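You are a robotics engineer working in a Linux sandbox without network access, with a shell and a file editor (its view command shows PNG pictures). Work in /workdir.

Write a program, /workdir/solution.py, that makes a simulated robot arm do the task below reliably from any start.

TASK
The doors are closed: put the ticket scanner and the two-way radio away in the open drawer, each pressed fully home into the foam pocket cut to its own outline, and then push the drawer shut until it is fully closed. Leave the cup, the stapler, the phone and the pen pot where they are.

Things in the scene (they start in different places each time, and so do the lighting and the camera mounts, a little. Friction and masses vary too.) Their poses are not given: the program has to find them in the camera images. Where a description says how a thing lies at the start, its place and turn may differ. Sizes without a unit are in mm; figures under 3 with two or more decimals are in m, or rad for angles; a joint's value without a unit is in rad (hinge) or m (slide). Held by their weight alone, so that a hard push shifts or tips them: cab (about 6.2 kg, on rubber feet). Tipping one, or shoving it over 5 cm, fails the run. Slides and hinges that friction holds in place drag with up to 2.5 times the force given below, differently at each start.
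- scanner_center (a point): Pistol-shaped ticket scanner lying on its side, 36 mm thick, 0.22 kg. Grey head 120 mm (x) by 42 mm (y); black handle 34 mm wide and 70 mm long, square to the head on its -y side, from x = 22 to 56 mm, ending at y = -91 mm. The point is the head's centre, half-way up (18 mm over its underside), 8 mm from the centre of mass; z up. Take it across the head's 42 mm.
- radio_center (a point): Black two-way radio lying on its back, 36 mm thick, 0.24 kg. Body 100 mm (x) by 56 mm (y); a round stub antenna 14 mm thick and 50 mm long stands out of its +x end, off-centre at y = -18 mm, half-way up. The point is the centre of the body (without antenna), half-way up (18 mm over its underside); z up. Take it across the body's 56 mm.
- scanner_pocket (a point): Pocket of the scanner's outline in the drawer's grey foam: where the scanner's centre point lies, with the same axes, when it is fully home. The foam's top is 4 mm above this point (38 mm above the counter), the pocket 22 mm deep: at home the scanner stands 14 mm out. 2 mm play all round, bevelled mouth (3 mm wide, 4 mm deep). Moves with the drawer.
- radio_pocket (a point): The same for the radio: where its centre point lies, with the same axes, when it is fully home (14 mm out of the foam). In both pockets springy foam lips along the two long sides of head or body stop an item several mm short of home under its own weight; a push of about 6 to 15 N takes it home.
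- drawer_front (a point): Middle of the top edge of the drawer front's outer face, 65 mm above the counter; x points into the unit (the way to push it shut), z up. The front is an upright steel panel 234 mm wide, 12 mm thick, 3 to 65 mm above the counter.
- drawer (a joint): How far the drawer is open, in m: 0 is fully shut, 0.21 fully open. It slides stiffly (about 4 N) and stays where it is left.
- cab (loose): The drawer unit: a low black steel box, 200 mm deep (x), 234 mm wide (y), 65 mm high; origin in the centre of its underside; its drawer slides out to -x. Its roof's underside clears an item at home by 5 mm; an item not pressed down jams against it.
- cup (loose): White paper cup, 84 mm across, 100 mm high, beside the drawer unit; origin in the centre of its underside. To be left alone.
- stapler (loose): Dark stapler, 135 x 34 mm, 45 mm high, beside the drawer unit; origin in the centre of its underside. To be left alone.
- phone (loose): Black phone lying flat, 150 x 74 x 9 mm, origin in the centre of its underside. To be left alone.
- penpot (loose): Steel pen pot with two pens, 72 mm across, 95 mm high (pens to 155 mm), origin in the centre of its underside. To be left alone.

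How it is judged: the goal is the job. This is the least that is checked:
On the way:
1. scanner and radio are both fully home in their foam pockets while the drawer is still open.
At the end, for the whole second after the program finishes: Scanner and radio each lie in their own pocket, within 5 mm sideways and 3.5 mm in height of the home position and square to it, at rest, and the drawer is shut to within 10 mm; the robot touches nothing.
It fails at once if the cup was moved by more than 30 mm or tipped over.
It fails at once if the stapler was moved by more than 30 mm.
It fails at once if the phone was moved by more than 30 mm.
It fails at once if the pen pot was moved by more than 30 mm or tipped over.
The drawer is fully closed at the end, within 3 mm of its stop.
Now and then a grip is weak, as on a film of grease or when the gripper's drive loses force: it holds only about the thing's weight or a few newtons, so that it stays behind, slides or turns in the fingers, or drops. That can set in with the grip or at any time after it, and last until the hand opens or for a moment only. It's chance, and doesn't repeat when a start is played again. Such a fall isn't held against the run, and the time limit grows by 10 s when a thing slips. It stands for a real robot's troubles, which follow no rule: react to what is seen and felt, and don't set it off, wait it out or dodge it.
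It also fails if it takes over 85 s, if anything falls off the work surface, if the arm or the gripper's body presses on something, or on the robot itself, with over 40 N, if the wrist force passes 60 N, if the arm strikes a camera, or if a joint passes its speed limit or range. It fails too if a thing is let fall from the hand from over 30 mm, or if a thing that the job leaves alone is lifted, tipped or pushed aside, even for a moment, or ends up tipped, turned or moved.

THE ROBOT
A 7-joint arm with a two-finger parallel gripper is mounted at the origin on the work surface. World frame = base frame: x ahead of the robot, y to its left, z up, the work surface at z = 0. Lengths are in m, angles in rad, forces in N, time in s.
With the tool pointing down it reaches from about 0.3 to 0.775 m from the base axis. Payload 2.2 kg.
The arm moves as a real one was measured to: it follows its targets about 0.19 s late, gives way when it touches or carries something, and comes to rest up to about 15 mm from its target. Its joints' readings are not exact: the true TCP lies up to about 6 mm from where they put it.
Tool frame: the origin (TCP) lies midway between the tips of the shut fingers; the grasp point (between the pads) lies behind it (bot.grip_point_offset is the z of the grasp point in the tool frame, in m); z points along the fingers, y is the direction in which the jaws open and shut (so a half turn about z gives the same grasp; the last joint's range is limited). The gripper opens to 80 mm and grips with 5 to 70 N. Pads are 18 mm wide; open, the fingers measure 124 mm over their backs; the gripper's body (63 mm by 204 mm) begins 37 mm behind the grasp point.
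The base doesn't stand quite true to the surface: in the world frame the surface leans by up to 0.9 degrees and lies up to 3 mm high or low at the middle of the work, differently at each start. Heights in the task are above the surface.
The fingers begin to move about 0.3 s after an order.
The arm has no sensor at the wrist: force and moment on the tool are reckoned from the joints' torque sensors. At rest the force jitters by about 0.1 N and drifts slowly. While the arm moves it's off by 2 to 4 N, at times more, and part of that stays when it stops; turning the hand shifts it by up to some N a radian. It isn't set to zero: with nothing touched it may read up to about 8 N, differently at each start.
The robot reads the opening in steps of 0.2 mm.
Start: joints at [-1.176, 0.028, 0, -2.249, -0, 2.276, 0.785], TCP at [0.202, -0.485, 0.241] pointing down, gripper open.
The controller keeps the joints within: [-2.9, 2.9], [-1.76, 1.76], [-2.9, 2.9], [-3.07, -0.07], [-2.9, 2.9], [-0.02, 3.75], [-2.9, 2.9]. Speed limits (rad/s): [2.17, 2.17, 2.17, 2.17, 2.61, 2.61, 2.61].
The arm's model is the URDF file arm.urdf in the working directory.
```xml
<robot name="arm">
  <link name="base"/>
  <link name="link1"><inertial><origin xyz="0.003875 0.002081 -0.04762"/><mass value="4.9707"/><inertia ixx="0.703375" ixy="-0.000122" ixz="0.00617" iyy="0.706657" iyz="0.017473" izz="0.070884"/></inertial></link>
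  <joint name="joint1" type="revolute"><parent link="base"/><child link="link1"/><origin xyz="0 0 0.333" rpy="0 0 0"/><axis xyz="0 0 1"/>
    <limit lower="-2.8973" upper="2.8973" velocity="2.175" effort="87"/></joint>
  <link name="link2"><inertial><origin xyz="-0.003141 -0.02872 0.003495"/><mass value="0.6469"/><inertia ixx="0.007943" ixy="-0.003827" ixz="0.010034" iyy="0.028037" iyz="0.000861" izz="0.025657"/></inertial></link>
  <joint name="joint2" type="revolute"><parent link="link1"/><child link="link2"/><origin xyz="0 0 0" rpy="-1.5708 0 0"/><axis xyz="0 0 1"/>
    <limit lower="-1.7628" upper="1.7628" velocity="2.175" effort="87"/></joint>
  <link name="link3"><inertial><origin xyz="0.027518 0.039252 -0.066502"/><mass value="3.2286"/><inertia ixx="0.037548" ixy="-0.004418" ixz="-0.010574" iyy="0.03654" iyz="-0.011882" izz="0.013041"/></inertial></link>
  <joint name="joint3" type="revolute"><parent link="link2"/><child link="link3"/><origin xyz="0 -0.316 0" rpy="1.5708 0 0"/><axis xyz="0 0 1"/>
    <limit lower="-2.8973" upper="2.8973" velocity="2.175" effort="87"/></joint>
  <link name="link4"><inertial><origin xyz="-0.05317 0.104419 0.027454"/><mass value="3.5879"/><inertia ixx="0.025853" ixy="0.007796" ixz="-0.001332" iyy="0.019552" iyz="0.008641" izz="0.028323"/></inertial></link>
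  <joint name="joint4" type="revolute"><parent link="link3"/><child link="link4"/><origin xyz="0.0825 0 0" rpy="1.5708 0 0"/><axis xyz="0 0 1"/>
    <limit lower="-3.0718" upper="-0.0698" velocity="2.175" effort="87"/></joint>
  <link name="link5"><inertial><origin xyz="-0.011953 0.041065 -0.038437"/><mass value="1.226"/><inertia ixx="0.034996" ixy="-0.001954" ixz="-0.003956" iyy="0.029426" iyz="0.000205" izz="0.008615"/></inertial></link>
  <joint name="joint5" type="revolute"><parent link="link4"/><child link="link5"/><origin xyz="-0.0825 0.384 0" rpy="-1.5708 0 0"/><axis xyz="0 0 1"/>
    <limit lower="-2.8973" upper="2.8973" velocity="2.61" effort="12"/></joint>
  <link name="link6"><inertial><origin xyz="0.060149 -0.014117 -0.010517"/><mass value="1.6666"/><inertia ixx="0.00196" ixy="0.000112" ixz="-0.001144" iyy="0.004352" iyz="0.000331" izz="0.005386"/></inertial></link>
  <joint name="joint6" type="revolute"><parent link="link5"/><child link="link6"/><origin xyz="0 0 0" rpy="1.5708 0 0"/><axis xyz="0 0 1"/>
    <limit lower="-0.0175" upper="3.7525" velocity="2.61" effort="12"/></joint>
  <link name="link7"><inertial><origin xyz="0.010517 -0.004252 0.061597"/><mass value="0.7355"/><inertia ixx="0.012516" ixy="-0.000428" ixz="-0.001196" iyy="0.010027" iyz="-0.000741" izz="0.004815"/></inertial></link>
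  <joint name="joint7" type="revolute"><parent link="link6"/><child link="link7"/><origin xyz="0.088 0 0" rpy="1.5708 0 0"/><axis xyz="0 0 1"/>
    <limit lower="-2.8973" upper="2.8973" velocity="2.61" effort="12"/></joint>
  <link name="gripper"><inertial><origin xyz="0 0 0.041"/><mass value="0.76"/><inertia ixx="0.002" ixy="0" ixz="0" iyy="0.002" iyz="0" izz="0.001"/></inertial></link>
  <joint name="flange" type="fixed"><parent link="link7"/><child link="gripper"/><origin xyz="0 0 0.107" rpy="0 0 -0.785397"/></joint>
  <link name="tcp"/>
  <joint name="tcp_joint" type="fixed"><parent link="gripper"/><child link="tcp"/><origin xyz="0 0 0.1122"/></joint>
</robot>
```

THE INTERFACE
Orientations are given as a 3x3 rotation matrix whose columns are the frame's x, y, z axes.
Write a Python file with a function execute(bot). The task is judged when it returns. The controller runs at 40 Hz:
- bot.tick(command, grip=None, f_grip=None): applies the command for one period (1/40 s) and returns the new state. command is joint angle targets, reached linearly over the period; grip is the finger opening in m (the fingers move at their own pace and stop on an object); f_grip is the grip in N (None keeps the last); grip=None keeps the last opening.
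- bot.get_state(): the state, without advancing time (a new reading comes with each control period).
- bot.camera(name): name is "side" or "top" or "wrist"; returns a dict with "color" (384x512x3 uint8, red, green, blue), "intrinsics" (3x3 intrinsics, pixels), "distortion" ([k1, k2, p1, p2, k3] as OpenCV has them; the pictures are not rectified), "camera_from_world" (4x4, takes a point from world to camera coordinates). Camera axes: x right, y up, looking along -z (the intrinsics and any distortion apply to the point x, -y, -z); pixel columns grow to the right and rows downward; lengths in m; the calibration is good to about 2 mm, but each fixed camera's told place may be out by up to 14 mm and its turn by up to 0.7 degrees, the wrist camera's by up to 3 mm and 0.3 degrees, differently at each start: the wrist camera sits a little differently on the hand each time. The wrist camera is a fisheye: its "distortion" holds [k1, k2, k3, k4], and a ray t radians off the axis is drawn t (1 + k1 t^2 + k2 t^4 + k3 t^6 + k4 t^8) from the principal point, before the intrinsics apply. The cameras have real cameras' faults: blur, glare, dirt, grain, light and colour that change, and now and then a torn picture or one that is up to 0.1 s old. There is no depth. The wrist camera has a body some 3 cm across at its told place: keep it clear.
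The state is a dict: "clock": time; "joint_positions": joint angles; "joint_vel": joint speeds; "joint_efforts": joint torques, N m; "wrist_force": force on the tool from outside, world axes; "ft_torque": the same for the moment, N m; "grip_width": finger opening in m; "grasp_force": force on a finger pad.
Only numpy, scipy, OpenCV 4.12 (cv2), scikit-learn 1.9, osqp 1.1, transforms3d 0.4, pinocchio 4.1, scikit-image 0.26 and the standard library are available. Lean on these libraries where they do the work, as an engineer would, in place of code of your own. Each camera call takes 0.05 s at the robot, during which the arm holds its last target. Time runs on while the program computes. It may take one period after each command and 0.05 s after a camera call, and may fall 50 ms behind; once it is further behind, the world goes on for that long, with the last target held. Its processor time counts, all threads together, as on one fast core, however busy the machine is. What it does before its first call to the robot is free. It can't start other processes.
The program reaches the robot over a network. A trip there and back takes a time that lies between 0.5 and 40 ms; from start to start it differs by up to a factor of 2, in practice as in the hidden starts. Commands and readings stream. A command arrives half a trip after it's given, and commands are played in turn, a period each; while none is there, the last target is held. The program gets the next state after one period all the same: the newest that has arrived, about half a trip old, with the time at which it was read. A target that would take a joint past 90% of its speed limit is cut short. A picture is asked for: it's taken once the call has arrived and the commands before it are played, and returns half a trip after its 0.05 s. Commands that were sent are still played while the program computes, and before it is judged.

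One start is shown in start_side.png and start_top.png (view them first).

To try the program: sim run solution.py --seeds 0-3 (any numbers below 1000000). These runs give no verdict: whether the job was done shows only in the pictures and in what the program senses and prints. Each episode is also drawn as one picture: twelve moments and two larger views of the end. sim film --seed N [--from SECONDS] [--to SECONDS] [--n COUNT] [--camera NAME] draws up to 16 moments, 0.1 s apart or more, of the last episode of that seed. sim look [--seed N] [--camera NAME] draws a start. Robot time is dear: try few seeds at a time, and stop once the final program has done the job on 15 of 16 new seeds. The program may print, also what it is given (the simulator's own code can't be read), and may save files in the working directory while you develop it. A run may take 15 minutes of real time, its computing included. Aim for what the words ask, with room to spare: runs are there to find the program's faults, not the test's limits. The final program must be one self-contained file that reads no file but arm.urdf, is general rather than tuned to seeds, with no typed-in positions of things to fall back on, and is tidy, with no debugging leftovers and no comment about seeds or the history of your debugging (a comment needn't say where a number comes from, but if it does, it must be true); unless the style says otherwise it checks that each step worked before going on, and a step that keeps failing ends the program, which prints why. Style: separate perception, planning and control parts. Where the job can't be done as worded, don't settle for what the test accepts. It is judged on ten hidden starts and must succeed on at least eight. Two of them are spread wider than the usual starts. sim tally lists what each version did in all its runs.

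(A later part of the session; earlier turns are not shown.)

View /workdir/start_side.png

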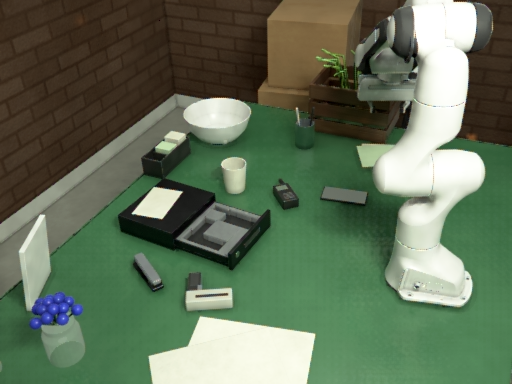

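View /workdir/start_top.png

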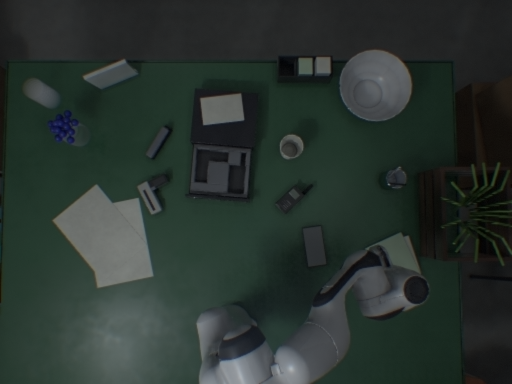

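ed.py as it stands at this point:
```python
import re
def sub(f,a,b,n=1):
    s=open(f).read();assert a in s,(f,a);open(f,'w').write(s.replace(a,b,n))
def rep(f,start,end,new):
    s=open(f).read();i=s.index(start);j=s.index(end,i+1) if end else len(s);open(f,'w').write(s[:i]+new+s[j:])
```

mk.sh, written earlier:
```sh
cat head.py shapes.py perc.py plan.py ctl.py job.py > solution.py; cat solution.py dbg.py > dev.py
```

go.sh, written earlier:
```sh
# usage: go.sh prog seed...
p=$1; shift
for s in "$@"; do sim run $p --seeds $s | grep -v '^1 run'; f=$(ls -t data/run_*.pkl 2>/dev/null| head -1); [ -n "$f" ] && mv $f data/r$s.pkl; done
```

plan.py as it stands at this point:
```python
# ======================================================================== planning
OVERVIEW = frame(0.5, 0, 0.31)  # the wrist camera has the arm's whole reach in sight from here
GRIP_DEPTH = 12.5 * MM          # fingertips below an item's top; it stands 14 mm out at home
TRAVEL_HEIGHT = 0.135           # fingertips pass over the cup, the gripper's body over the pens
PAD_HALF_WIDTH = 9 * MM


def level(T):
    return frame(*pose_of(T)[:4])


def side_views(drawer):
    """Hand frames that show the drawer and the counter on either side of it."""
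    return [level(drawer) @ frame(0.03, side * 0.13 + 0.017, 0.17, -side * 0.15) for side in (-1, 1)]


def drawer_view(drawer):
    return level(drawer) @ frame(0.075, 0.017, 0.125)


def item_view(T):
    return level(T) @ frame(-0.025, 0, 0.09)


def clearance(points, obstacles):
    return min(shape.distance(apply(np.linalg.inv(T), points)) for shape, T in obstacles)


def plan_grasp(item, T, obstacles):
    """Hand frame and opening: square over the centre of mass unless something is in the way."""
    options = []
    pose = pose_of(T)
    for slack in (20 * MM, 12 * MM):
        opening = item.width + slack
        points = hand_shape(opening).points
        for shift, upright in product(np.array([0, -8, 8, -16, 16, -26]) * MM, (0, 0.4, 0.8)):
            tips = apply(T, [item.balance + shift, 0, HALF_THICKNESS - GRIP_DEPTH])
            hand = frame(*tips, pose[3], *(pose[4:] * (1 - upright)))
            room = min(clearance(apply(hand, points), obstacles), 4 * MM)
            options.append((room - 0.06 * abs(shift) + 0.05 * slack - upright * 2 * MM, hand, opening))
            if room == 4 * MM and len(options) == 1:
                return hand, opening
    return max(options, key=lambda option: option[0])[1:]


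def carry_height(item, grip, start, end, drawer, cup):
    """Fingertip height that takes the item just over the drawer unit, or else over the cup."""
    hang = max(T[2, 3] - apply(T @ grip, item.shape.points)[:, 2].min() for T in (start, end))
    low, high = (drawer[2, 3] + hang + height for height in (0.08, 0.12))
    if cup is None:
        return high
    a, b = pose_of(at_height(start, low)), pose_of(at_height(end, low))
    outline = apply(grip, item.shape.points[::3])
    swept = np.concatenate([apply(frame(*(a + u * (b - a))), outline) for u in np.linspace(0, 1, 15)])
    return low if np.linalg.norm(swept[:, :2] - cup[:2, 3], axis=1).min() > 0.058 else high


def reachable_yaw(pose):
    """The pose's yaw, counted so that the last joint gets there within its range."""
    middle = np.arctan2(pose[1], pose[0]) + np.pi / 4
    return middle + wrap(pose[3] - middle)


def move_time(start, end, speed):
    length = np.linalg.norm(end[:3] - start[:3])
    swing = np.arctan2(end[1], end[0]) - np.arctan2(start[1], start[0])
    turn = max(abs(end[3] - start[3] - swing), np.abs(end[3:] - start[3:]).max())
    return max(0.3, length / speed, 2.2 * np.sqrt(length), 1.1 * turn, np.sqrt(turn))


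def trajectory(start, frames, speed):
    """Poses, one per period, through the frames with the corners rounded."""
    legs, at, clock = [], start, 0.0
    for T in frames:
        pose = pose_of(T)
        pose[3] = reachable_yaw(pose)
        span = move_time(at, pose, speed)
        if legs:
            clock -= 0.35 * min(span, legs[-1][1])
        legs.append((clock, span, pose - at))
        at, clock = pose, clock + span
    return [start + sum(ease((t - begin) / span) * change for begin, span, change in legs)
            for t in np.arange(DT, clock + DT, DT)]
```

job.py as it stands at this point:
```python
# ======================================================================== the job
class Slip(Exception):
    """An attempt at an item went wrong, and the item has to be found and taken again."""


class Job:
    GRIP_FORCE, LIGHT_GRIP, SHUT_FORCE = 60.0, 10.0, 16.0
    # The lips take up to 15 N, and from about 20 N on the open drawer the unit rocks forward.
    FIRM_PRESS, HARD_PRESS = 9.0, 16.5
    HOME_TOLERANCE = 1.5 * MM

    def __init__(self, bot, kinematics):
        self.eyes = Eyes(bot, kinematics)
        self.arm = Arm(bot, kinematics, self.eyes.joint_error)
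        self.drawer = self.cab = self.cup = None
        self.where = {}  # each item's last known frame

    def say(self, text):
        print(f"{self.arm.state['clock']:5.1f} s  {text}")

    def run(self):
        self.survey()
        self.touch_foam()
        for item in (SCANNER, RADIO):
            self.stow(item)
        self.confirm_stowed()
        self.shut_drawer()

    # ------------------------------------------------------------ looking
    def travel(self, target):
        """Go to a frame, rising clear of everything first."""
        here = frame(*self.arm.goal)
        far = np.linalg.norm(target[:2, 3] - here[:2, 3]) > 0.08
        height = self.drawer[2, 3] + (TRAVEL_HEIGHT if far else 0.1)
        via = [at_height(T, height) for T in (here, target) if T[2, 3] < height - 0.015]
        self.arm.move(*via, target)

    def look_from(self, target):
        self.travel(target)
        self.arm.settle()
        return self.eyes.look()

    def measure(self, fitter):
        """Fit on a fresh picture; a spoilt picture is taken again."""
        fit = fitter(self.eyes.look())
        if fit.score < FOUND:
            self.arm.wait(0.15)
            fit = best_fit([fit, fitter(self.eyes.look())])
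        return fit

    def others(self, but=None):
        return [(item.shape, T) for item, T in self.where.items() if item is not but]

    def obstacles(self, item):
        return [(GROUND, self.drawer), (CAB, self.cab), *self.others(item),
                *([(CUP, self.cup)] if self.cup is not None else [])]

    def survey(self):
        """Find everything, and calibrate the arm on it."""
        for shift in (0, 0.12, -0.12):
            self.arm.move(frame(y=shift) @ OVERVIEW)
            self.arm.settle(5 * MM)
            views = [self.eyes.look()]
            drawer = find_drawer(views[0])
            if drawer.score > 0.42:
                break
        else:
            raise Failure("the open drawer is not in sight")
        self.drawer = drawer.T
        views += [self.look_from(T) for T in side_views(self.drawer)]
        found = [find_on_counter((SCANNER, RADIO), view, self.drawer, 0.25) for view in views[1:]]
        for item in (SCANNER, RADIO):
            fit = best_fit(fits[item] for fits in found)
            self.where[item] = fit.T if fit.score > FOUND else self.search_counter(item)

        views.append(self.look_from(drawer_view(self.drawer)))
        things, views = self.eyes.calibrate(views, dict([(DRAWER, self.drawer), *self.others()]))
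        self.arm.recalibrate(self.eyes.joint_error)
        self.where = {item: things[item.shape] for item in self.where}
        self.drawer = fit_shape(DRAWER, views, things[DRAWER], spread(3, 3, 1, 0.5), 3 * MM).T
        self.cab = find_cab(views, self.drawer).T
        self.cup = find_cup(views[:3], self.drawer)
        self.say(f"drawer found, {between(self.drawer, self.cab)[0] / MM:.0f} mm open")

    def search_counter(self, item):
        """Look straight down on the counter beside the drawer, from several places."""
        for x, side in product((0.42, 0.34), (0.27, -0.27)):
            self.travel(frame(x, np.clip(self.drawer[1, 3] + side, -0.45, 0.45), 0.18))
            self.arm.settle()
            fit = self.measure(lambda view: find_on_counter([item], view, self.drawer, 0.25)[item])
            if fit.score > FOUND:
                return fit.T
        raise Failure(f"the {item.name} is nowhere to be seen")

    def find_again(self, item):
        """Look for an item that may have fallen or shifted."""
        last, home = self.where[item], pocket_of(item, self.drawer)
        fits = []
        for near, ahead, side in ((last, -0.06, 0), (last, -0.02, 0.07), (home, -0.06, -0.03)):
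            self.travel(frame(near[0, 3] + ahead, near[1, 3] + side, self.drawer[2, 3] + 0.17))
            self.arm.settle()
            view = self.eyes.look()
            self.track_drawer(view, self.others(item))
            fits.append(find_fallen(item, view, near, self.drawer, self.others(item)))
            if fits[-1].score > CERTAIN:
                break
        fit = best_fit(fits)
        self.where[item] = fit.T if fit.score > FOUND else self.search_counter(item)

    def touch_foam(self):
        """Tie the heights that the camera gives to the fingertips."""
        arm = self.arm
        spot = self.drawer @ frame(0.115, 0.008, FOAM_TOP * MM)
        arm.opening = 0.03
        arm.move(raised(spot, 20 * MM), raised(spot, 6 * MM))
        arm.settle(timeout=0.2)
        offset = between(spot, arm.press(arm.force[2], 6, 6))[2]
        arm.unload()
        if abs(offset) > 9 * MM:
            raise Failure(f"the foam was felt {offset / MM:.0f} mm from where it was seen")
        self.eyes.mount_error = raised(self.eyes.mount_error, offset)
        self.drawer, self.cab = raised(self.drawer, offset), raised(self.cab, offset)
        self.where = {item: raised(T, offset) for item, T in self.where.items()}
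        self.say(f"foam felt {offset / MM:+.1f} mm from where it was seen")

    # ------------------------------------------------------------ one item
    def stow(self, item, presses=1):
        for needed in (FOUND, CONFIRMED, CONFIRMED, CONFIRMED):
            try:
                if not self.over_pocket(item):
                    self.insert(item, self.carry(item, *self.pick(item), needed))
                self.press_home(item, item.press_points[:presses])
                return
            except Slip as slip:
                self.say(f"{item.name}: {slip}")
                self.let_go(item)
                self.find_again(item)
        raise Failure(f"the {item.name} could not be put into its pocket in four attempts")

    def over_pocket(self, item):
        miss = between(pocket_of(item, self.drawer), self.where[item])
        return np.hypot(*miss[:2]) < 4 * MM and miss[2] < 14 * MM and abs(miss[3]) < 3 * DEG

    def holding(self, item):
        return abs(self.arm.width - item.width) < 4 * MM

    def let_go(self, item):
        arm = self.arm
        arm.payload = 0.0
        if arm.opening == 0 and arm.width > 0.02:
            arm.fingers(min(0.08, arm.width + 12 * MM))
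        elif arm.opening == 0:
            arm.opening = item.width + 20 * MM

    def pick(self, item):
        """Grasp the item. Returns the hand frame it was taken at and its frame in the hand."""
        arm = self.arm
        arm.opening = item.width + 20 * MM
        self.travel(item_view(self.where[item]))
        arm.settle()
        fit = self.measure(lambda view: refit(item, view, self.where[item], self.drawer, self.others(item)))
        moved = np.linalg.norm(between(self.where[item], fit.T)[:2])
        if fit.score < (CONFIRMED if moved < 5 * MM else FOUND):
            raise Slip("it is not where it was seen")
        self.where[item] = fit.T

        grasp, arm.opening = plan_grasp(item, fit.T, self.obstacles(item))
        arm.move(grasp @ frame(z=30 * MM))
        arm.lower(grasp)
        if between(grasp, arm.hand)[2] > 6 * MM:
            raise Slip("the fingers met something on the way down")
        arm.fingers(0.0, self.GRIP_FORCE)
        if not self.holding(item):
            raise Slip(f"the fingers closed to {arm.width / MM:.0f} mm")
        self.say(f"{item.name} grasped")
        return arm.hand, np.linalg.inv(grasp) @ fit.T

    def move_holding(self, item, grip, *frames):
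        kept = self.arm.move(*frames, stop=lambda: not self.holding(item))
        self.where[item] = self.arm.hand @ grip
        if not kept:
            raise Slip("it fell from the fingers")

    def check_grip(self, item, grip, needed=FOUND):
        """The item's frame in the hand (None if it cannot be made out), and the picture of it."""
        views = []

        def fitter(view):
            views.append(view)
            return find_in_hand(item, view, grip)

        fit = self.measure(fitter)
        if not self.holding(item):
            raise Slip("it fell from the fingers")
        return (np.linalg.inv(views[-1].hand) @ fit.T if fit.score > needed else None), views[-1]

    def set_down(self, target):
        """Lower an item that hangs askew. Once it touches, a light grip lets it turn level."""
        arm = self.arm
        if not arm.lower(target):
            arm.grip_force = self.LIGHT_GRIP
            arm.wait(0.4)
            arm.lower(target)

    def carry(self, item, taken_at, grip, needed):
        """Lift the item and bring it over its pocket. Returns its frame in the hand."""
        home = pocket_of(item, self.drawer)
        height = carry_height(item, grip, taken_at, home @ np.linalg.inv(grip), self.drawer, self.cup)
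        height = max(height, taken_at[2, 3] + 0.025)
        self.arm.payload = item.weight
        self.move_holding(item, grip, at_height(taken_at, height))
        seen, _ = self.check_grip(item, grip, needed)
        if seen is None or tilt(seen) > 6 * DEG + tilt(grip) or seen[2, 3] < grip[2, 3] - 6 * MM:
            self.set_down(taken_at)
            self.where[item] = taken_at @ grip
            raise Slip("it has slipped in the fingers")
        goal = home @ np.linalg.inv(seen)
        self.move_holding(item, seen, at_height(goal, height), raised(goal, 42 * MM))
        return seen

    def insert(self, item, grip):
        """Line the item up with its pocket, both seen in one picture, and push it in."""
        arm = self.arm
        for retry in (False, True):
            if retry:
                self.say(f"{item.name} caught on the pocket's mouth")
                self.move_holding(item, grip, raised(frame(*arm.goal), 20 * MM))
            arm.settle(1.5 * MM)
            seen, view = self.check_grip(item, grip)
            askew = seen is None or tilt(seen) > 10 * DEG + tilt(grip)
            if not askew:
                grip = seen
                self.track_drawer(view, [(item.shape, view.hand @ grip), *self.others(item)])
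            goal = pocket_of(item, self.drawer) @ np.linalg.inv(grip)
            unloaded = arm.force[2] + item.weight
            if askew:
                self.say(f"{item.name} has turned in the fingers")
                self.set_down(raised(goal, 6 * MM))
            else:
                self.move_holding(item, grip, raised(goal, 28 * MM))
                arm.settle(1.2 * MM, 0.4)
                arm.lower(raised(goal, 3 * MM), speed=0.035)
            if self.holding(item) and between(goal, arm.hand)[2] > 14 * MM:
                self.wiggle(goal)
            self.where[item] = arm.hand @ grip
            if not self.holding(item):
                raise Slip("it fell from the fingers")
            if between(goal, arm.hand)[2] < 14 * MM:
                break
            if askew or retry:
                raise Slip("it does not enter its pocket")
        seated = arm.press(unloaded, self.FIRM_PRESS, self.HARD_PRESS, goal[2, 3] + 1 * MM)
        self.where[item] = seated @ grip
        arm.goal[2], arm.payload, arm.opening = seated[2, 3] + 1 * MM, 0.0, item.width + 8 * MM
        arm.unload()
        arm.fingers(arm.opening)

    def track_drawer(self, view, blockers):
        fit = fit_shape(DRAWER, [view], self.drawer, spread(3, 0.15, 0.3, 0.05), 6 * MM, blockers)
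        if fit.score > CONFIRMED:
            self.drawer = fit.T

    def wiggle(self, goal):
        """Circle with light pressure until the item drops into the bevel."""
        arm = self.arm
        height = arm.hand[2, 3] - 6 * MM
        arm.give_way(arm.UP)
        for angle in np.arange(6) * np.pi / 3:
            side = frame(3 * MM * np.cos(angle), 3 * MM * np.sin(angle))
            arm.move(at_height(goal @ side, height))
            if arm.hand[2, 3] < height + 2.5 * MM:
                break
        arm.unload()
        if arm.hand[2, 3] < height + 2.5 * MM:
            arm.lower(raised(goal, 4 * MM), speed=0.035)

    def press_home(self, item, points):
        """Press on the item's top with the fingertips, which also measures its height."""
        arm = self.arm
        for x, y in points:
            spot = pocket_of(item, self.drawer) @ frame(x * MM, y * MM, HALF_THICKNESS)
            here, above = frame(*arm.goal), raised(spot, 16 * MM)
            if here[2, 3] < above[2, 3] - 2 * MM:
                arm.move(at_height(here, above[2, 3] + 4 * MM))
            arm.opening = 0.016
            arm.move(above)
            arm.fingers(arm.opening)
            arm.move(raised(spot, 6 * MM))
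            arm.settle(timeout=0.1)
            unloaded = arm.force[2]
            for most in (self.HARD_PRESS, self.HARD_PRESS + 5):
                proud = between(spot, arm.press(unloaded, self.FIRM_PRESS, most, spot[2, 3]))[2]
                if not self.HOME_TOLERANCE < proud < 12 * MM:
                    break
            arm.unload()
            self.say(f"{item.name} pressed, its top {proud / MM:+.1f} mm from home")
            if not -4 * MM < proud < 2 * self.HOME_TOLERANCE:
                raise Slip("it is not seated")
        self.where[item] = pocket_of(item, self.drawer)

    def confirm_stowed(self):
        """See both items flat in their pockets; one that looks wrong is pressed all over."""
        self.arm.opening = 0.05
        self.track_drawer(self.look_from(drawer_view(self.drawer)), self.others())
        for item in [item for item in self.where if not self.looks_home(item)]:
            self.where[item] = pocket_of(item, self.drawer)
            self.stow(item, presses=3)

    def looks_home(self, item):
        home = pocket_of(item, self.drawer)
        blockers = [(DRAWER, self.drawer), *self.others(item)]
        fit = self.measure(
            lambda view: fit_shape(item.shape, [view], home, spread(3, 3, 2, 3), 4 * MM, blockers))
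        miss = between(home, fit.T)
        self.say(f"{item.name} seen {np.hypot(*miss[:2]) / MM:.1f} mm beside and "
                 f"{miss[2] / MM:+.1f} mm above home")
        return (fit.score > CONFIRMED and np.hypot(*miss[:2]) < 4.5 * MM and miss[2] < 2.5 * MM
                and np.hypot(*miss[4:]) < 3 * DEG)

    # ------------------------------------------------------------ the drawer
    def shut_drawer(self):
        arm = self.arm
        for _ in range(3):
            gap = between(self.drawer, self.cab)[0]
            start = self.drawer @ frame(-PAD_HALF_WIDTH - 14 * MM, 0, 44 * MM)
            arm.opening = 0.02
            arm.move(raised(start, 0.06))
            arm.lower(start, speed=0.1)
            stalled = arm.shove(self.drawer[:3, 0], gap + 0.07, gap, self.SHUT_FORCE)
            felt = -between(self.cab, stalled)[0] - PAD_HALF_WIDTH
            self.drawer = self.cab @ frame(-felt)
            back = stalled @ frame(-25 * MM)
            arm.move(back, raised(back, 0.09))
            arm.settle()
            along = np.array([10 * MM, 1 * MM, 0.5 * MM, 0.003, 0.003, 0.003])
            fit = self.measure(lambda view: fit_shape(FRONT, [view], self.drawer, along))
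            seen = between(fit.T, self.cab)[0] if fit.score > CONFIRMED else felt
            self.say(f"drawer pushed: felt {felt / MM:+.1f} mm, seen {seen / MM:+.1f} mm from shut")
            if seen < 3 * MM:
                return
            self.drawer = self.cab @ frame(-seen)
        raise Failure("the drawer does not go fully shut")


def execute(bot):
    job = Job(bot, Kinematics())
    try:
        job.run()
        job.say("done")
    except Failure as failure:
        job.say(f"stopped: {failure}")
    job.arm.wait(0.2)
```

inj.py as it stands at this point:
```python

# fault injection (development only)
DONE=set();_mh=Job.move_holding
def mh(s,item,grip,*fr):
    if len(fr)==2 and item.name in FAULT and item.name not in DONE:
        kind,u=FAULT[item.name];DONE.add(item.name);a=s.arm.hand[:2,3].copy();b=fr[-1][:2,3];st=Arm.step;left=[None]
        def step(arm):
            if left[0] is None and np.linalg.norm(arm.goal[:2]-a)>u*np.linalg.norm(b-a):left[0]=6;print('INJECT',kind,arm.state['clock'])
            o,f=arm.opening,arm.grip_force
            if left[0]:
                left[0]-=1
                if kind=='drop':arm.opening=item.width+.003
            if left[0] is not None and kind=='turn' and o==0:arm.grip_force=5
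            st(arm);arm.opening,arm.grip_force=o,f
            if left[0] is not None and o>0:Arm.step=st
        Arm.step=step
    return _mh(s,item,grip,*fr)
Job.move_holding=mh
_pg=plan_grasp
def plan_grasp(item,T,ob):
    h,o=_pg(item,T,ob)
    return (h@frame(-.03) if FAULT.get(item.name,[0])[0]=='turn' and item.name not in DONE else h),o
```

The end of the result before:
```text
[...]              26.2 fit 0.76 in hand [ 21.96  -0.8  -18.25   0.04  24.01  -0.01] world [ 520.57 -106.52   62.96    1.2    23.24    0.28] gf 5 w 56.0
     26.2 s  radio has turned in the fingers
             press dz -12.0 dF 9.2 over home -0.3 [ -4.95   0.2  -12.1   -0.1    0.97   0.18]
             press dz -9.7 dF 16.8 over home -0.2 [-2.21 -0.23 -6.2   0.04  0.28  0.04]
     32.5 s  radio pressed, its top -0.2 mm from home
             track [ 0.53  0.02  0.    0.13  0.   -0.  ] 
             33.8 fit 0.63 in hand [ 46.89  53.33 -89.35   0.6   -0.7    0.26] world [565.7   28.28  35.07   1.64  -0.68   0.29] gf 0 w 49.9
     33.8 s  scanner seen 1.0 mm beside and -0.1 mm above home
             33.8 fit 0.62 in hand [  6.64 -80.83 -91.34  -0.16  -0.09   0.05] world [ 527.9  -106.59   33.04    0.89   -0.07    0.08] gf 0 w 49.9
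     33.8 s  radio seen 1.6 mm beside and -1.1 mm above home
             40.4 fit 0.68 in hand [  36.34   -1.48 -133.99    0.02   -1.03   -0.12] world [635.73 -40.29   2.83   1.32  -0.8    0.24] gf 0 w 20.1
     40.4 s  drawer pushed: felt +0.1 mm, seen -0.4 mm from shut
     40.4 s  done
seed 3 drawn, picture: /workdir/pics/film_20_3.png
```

```bash
cd /workdir; inj(){ (cat dev.py; echo "FAULT=$2"; cat inj.py) > devi.py; sh go.sh devi.py $1 | cut -c1-165; }
inj 4 "{'scanner':('drop',.004),'radio':('drop',.03)}"; inj 6 "{'scanner':('drop',.05),'radio':('drop',.004)}"
```

```text
seed 4: ran (54.48 s, 1.24 s of it while the program computed)
  peaks (forces smoothed over 0.04 s; joint_speed as a share of its limit): {'wrist_N': 24.5, 'joint_speed': 0.59}
  printed:
      6.4 s  drawer found, 201 mm open
              [ 0.    0.34  0.14  0.61  1.26 -0.19  1.4 ] [ 0.09 -0.16  0.   -0.   -0.07  0.01] [459.38 -39.44   0.22  -7.3    0.29   0.03] cup [ 0.64 -0.3 ]
             press dz -1.2 dF 7.8 over home 0.0 [-0.36 -0.27 -1.63 -0.05  0.11 -0.03]
      8.8 s  foam felt +4.4 mm from where it was seen
             10.9 fit 0.79 in hand [ 26.83  -1.26 -89.06   0.14   0.14   0.12] world [501.03 219.94  23.17  31.48   0.2    0.14] gf 0 w 61.9
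     12.9 s  scanner grasped
             13.7 fit 0.71 in hand [-3.88 -0.89 -5.59 -0.28  0.01  0.  ] world [501.97 218.95 102.88  31.33   0.16   0.03] gf 60 w 41.4
    INJECT drop 13.7917
     14.5 s  scanner: it fell from the fingers
             track [ 0.21 -0.35 -0.01 -0.07  0.    0.01] 
             17.4 fit 0.77 in hand [ 25.88  -1.62 -89.34  -0.02   0.03   0.01] world [547.26 150.49  23.22  16.62   0.19   0.04] gf 0 w 61.9
     19.5 s  scanner grasped
             20.2 fit 0.77 in hand [-4.19 -0.81 -5.8  -0.15  0.01  0.  ] world [547.71 149.86 102.72  16.41   0.12   0.03] gf 60 w 41.4
             21.6 fit 0.70 in hand [-4.1  -0.53 -6.63 -0.24 -0.01  0.01] world [589.93  15.04  79.11  -7.48   0.43   0.04] gf 60 w 41.4
             track [-1.09  0.1  -0.    0.03 -0.    0.  ] 
             press dz -6.7 dF 10.9 over home -1.1 [-0.96 -0.7  -3.11 -0.12  0.21 -0.03]
             press dz -8.5 dF 14.3 over home -0.2 [-3.24  0.04 -6.24  0.12  0.49 -0.08]
     26.6 s  scanner pressed, its top -0.2 mm from home
             28.8 fit 0.80 in hand [ 26.77  -0.73 -89.47   0.22   0.32  -0.09] world [ 446.31 -284.65   22.78  -14.35    0.37   -0.01] gf 0 w 76.1
     30.8 s  radio grasped
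             31.5 fit 0.65 in hand [-1.78 -0.48 -4.69 -0.15  0.01 -0.  ] world [ 445.54 -284.81  104.11  -14.47    0.32   -0.07] gf 60 w 55.6
    INJECT drop 31.7833
     32.5 s  radio: it fell from the fingers
             track [ 1.27  0.48 -0.03  0.08  0.   -0.01] 
             35.6 fit 0.76 in hand [ 24.66   0.6  -88.53   0.22   0.33   0.12] world [ 498.99 -216.17   22.34   13.04    0.35    0.12] gf 0 w 76.1
     37.7 s  radio grasped
             38.4 fit 0.61 in hand [-1.62 -0.37 -4.85 -0.02  0.01  0.  ] world [ 498.67 -216.65  103.82   13.02    0.31    0.07] gf 60 w 55.6
             39.9 fit 0.66 in hand [-1.56 -0.49 -4.91  0.11 -0.   -0.  ] world [ 533.47 -112.63   79.55   -7.2     0.43   -0.05] gf 60 w 55.6
             track [-0.55  0.21 -0.05  0.1   0.01 -0.01] 
             press dz -6.6 dF 12.2 over home -1.3 [-1.34  0.53 -3.26  0.04  0.26  0.02]
             press dz -5.5 dF 15.5 over home 0.5 [-3.24  0.61 -5.51 -0.01  0.57  0.03]
     44.9 s  radio pressed, its top +0.5 mm from home
             track [-0.06 -0.31  0.04 -0.12 -0.   -0.  ] 
             46.3 fit 0.66 in hand [ 46.69  53.01 -90.88  -0.36   0.58   1.07] world [588.65  14.75  38.14  -7.63   0.69   1.05] gf 0 w 49.9
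     46.3 s  scanner seen 1.9 mm beside and +0.2 mm above home
             46.3 fit 0.73 in hand [  7.72 -79.29 -90.85  -0.08   1.45   1.54] world [ 533.27 -111.57   38.28   -7.34    1.56    1.52] gf 0 w 49.9
     46.3 s  radio seen 0.9 mm beside and +0.2 mm above home
             52.9 fit 0.85 in hand [  38.54    0.19 -135.03    0.1    -1.35   -0.04] world [658.74 -64.72   3.99  -7.22   0.25  -0.01] gf 0 w 20.1
     52.9 s  drawer pushed: felt +0.2 mm, seen -0.2 mm from shut
     52.9 s  done
seed 4 drawn, picture: /workdir/pics/film_21_4.png
seed 6: ran (30.09 s, 1.64 s of it while the program computed)
  peaks (forces smoothed over 0.04 s; joint_speed as a share of its limit): {'wrist_N': 16.51, 'joint_speed': 0.59}
  printed:
      6.4 s  drawer found, 208 mm open
              [ 0.    0.3   0.11  0.58  1.24 -0.19  1.32] [ 0.   -0.05  0.    0.   -0.05 -0.01] [456.67 -28.32   4.46  -2.23   0.4    0.32] cup [0.7  0.21]
             press dz -5.5 dF 14.4 over home 0.0 [-2.44 -0.7  -5.95  0.03  0.51 -0.12]
      8.8 s  foam felt +0.0 mm from where it was seen
             11.1 fit 0.72 in hand [ 24.98  -0.77 -90.51  -0.09   0.34   0.37] world [ 448.42 -295.03   22.67   16.79    0.28    0.35] gf 0 w 61.9
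     13.1 s  scanner grasped
             13.9 fit 0.62 in hand [-3.85 -1.84 -5.43 -0.11 -0.01 -0.02] world [ 449.36 -296.57  103.96   16.72    0.23    0.25] gf 60 w 41.6
    INJECT drop 14.2333
     14.9 s  scanner: it fell from the fingers
             track [ 0.38  0.2  -0.02  0.03  0.   -0.01] 
             18.2 fit 0.71 in hand [ 23.92  -1.29 -91.24   0.23   0.38   0.17] world [ 493.87 -170.28   22.55   -1.07    0.38    0.23] gf 0 w 61.9
     19.7 s  scanner: the fingers met something on the way down
             track [ 1.76  0.34 -0.04 -0.01  0.01 -0.02] 
             21.9 fit 0.71 in hand [ 25.48  -0.59 -89.36   0.     0.17   0.1 ] world [ 493.93 -170.25   22.57   -1.13    0.36    0.23] gf 0 w 61.9
     23.4 s  scanner: the fingers met something on the way down
             track [ 1.18  0.15 -0.04 -0.07  0.   -0.02] 
             25.6 fit 0.71 in hand [ 25.46  -0.62 -89.2   -0.01   0.17   0.07] world [ 493.94 -170.3    22.54   -1.17    0.37    0.2 ] gf 0 w 61.9
     27.1 s  scanner: the fingers met something on the way down
             track [ 1.3   0.07 -0.04 -0.04  0.01 -0.02] 
     28.3 s  stopped: the scanner could not be put into its pocket in four attempts
seed 6 drawn, picture: /workdir/pics/film_22_6.png
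```

```bash
cd /workdir; python3 - <<'E'
from ed import *
sub('plan.py','"""Hand frame and opening: square over the centre of mass unless something is in the way."""','''"""Hand frame, opening and the room left round the hand.

    The grasp is square over the centre of mass unless something is in the way."""''')
sub('plan.py','''            options.append((room - 0.06 * abs(shift) + 0.05 * slack - upright * 2 * MM, hand, opening))
            if room == 4 * MM and len(options) == 1:
                return hand, opening
''','''            if room == 4 * MM and not options:
                return hand, opening, room
            merit = room - 0.06 * abs(shift) + 0.05 * slack - upright * 2 * MM
            options.append((merit, hand, opening, room))
''')
sub('plan.py','def carry_height','''def plan_drag(T, origin, drawer):
    """Fingertip frames that draw an item away from the drawer, back the way it came."""
    start = level(T @ frame(z=HALF_THICKNESS))
    way = origin[:2, 3] - start[:2, 3]
    way *= min(1.0, 0.05 / (np.linalg.norm(way) + 1e-9))
    return start, at_height(frame(*way) @ start, drawer[2, 3] + 2 * HALF_THICKNESS + 6 * MM)


def beside_drawer(T, drawer):
    x, y = between(drawer, T)[:2]
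    return x < 0 or abs(y) > 0.111


def carry_height''')
sub('job.py',"        self.where = {}  # each item's last known frame\n","        self.where, self.origin = {}, {}  # each item's last known and first frame\n")
sub('job.py','''        self.cab = find_cab''','''        self.origin = dict(self.where)
        self.cab = find_cab''')
rep('job.py','        grasp, arm.opening = plan_grasp','        arm.fingers(0.0','''        grasp, arm.opening, room = plan_grasp(item, fit.T, self.obstacles(item))
        strayed = np.linalg.norm(fit.T[:2, 3] - self.origin[item][:2, 3]) > 0.02
        can_drag = strayed and beside_drawer(fit.T, self.drawer)
        if room > -1 * MM or not can_drag:
            arm.move(grasp @ frame(z=30 * MM))
            arm.lower(grasp)
        if between(grasp, arm.hand)[2] > 6 * MM:
            if can_drag:
                self.drag_clear(item)
            raise Slip("there was no room for the fingers")
''')
sub('job.py','    def move_holding','''    def drag_clear(self, item):
        """Draw an item that fell against the drawer into the open, by its top face."""
        arm = self.arm
        start, end = plan_drag(self.where[item], self.origin[item], self.drawer)
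        arm.move(raised(start, 35 * MM))
        arm.fingers(0.016)
        arm.move(raised(start, 6 * MM))
        arm.settle(timeout=0.1)
        arm.press(arm.force[2], 4, 4)
        arm.move(end, speed=0.05)
        arm.wait(0.3)
        arm.unload()
        self.where[item] = raised(end, -HALF_THICKNESS)

    def move_holding''')
sub('job.py','for needed in (FOUND, CONFIRMED, CONFIRMED, CONFIRMED):','for needed in (FOUND, *[CONFIRMED] * 4):')
sub('job.py','in four attempts','in five attempts')
E
sed -i 's/h,o=_pg(item,T,ob)/h,o,r=_pg(item,T,ob);print("         room",round(r*1e3,1),between(T,h)*U)/; s/else h),o$/else h),o,r/' inj.py
sh mk.sh; inj(){ (cat dev.py; echo "FAULT=$2"; cat inj.py) > devi.py; sh go.sh devi.py $1 | cut -c1-165; }
inj 6 "{'scanner':('drop',.05),'radio':('drop',.08)}"; inj 7 "{'scanner':('drop',.1),'radio':('drop',.12)}"
```

```text
seed 6: ran (74.5 s, 1.94 s of it while the program computed)
  peaks (forces smoothed over 0.04 s; joint_speed as a share of its limit): {'wrist_N': 17.66, 'joint_speed': 0.66}
  printed:
      6.3 s  drawer found, 208 mm open
              [ 0.    0.3   0.11  0.58  1.25 -0.19  1.34] [-0.03 -0.06  0.    0.   -0.06 -0.01] [456.6  -28.26   4.42  -2.27   0.44   0.25] cup [0.7  0.21]
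             press dz -5.4 dF 14.2 over home 0.0 [-2.43 -0.65 -5.88  0.12  0.51 -0.17]
      8.6 s  foam felt +0.1 mm from where it was seen
             10.9 fit 0.71 in hand [ 25.06  -1.   -90.32  -0.07   0.43   0.28] world [ 448.43 -295.04   22.83   16.8     0.34    0.3 ] gf 0 w 61.9
             room 4.0 [4.  0.  5.5 0.  0.  0. ]
     12.9 s  scanner grasped
             13.7 fit 0.62 in hand [-4.24 -1.4  -5.52 -0.16  0.01  0.01] world [ 448.82 -296.35  103.89   16.68    0.31    0.22] gf 60 w 41.6
    INJECT drop 13.9667
     14.6 s  scanner: it fell from the fingers
             track [ 0.47  0.16 -0.01  0.04  0.   -0.01] 
             17.9 fit 0.70 in hand [ 24.02  -3.55 -93.7    0.11   0.43   0.04] world [ 494.48 -169.38   22.79   -0.97    0.41    0.17] gf 0 w 61.9
             room -12.6 [ 4.  -0.   5.5  0.  -0.  -0. ]
             press dz -7.4 dF 7.9 over home 0.0 [-2.92  1.06 -6.88  0.04  0.47  0.17]
     22.2 s  scanner: there was no room for the fingers
             track [ 0.33  0.49 -0.04 -0.05  0.01 -0.02] 
             24.7 fit 0.71 in hand [ 25.74  -0.31 -89.24  -0.32   0.18   0.13] world [ 478.35 -216.72   22.52    0.08    0.39    0.19] gf 0 w 55.8
             room 4.0 [ 4.  -0.   5.5  0.   0.   0. ]
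     26.7 s  scanner grasped
     27.1 s  scanner: it fell from the fingers
             track [ 0.02 -0.08 -0.04  0.04  0.01 -0.02] 
             29.4 fit 0.71 in hand [ 25.73  -0.11 -89.49  -0.23   0.19   0.1 ] world [ 478.58 -218.46   22.56    0.52    0.38    0.14] gf 0 w 61.9
             room 4.0 [4.  0.  5.5 0.  0.  0. ]
     31.5 s  scanner grasped
             32.5 fit 0.46 in hand [-4.16 -1.3  -5.41 -0.01  0.    0.  ] world [ 477.54 -219.11  102.85    0.5     0.43    0.16] gf 60 w 41.6
             34.2 fit 0.73 in hand [-4.07 -1.44 -5.38 -0.15  0.    0.01] world [582.39  37.97  79.6   -2.42   0.6    0.15] gf 60 w 41.6
             track [-1.75 -0.75  0.01 -0.06 -0.   -0.  ] 
             press dz -6.1 dF 10.3 over home -0.6 [-1.09 -0.98 -2.57 -0.06  0.22 -0.08]
             press dz -8.3 dF 12.0 over home 0.0 [-3.12 -0.62 -6.02  0.09  0.49 -0.05]
     39.1 s  scanner pressed, its top -0.0 mm from home
             41.4 fit 0.73 in hand [ 24.65   2.37 -90.69   0.3    0.26  -0.16] world [495.8  231.31  22.11 -52.7    0.52  -0.2 ] gf 0 w 76.1
             room 4.0 [1.  0.  5.5 0.  0.  0. ]
     43.4 s  radio grasped
             44.1 fit 0.78 in hand [-1.38 -0.66 -4.59  0.06 -0.01  0.02] world [495.3  231.5  104.59 -52.6    0.55  -0.05] gf 60 w 55.6
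    INJECT drop 44.5583
     45.2 s  radio: it fell from the fingers
             track [ 1.56  0.02  0.02  0.1  -0.01  0.  ] 
             48.6 fit 0.63 in hand [ 25.    -0.94 -87.36  -0.3    0.47   0.17] world [506.7  114.03  23.01  -5.62   0.52   0.18] gf 0 w 76.1
             room -14.2 [ 1.   0.   5.5  0.  -0.  -0. ]
             press dz -7.0 dF 12.0 over home 0.0 [-3.02 -1.02 -6.45 -0.01  0.51 -0.16]
     53.1 s  radio: there was no room for the fingers
             track [ 0.34 -0.3  -0.02  0.05  0.    0.02] 
             55.5 fit 0.69 in hand [ 25.67   1.18 -88.74  -0.44   0.37   0.32] world [503.31 165.15  22.48  -5.96   0.56   0.19] gf 0 w 55.8
             room 4.0 [1.  0.  5.5 0.  0.  0. ]
     57.5 s  radio grasped
             58.3 fit 0.59 in hand [-1.67 -1.33 -5.04 -0.14  0.01 -0.01] world [502.67 164.04 103.66  -6.07   0.51   0.27] gf 60 w 55.6
             60.0 fit 0.53 in hand [-1.44 -1.26 -4.8  -0.5   0.   -0.  ] world [537.73 -94.64  79.41  -2.44   0.58   0.3 ] gf 60 w 55.6
             track [-0.99  0.5  -0.04  0.08  0.01 -0.01] 
             press dz -6.0 dF 9.9 over home -0.5 [-1.06  0.56 -2.51 -0.08  0.21  0.06]
             press dz -5.9 dF 13.8 over home 0.2 [-2.76  0.77 -5.82  0.09  0.53  0.1 ]
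     65.0 s  radio pressed, its top +0.2 mm from home
             track [-0.11 -0.06  0.04 -0.08 -0.   -0.  ] 
             66.4 fit 0.68 in hand [ 46.79  52.83 -90.86   0.93   1.52   0.9 ] world [581.36  36.64  38.85  -1.32   1.54   0.92] gf 0 w 49.9
     66.4 s  scanner seen 1.6 mm beside and +1.1 mm above home
             66.4 fit 0.61 in hand [  7.62 -79.5  -92.3    0.11   0.88   2.57] world [537.02 -94.04  37.37  -2.14   0.89   2.59] gf 0 w 49.9
     66.4 s  radio seen 0.5 mm beside and -0.2 mm above home
             72.9 fit 0.79 in hand [  38.47   -1.55 -131.97   -0.11   -1.37   -0.11] world [664.84 -36.28   3.53  -2.23   0.42   0.24] gf 0 w 20.1
     72.9 s  drawer pushed: felt +0.3 mm, seen +0.0 mm from shut
     72.9 s  done
seed 6 drawn, picture: /workdir/pics/film_23_6.png
seed 7: ran (55.03 s, 1.06 s of it while the program computed)
  peaks (forces smoothed over 0.04 s; joint_speed as a share of its limit): {'wrist_N': 19.74, 'joint_speed': 0.66}
  printed:
      6.1 s  drawer found, 195 mm open
              [ 0.    0.29  0.05  0.69  1.33 -0.19  1.28] [-0.13  0.17  0.    0.   -0.05  0.02] [453.23  97.65   4.23  -4.81  -0.29   0.76] cup [0.68 0.33]
             press dz -3.6 dF 9.9 over home 0.0 [-1.49 -1.41 -4.1   0.    0.32 -0.18]
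      8.4 s  foam felt +1.9 mm from where it was seen
             10.6 fit 0.72 in hand [ 25.33  -1.84 -88.08  -0.41  -0.67   0.35] world [ 439.27 -164.37   21.79   26.01   -0.66    0.38] gf 0 w 61.9
             room 4.0 [4.  0.  5.5 0.  0.  0. ]
     12.6 s  scanner grasped
             13.3 fit 0.79 in hand [-3.71  0.66 -6.11 -0.08  0.01  0.01] world [ 439.18 -161.78  104.87   25.78   -0.92    0.54] gf 60 w 41.4
    INJECT drop 13.725
     14.4 s  scanner: it fell from the fingers
             track [ 0.13 -0.25  0.03  0.03 -0.01  0.  ] 
             17.5 fit 0.75 in hand [ 23.96  -3.03 -92.74  -1.37   7.36 -15.9 ] world [523.39  18.41  61.99   5.09   7.46 -15.91] gf 0 w 61.9
             room 4.0 [4.  0.  5.5 0.  0.  0. ]
     19.6 s  scanner grasped
             20.2 fit 0.76 in hand [-3.98  0.54 -6.57 -0.1   0.    0.01] world [524.82  17.75 114.13   5.19   7.25 -16.25] gf 60 w 41.4
             21.7 fit 0.78 in hand [-4.01  0.63 -7.02 -0.06  0.    0.01] world [580.81 157.82  83.29  -4.68  -0.23   0.72] gf 60 w 41.4
             track [-1.18 -0.63  0.03  0.01 -0.01 -0.  ] 
             press dz -5.9 dF 15.9 over home -0.4 [-0.84 -1.24 -2.35 -0.11  0.16 -0.1 ]
             press dz -8.5 dF 11.9 over home -0.1 [-2.72 -1.29 -6.1   0.09  0.43 -0.19]
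     26.5 s  scanner pressed, its top -0.1 mm from home
             28.3 fit 0.71 in hand [ 27.32   0.1  -88.01  -0.01  -0.04   0.91] world [502.31 336.74  27.29 -29.94   0.14   0.81] gf 0 w 76.1
             room 4.0 [ 1.  -0.   5.5  0.  -0.  -0. ]
     30.3 s  radio grasped
             31.1 fit 0.82 in hand [-1.83  0.66 -5.21 -0.27  0.   -0.01] world [502.52 338.3  105.7  -30.17   0.13   0.93] gf 60 w 55.6
    INJECT drop 31.4333
     32.1 s  radio: it fell from the fingers
             track [ 1.61  1.31  0.01  0.02 -0.   -0.  ] 
             35.4 fit 0.71 in hand [ 23.78  -2.05 -90.34   0.19   2.56  -4.26] world [524.52 158.38  74.79  -4.16   2.67  -4.24] gf 0 w 76.1
             room 4.0 [1.  0.  5.5 0.  0.  0. ]
     37.4 s  radio grasped
             37.9 fit 0.77 in hand [-0.92  0.17 -1.83  0.02 -2.67  0.08] world [526.49 157.96 109.6   -4.01  -0.15  -4.36] gf 59 w 56.0
             39.6 fit 0.75 in hand [-0.41  0.1  -1.32  0.27 -2.67  0.07] world [530.43  28.18  83.18  -4.35  -0.27   0.72] gf 59 w 56.0
             track [-0.37 -0.51 -0.03  0.08  0.01 -0.  ] 
             press dz -4.0 dF 17.7 over home 1.5 [-0.61 -1.53 -0.49 -0.01  0.16 -0.07]
             press dz -8.6 dF 11.6 over home -0.3 [-3.33  1.07 -6.34  0.03  0.47  0.01]
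     45.7 s  radio pressed, its top -0.3 mm from home
             track [-0.04 -0.07 -0.01 -0.    0.   -0.  ] 
             47.1 fit 0.75 in hand [ 48.24  52.02 -88.66   0.1   -0.97  -0.07] world [580.7  156.05  42.98  -4.73  -0.87  -0.06] gf 0 w 49.9
     47.1 s  scanner seen 1.9 mm beside and +1.3 mm above home
             47.1 fit 0.65 in hand [  8.62 -80.2  -92.52  -0.29   0.18   2.38] world [530.1   27.64  39.17  -5.12   0.28   2.38] gf 0 w 49.9
     47.1 s  radio seen 0.7 mm beside and -0.6 mm above home
             53.5 fit 0.72 in hand [  37.06   -1.16 -131.9    -0.03   -1.25    0.11] world [647.56  81.66   8.17  -4.69  -0.32   0.76] gf 0 w 20.1
     53.5 s  drawer pushed: felt +0.4 mm, seen +0.2 mm from shut
     53.5 s  done
seed 7 drawn, picture: /workdir/pics/film_24_7.png
```

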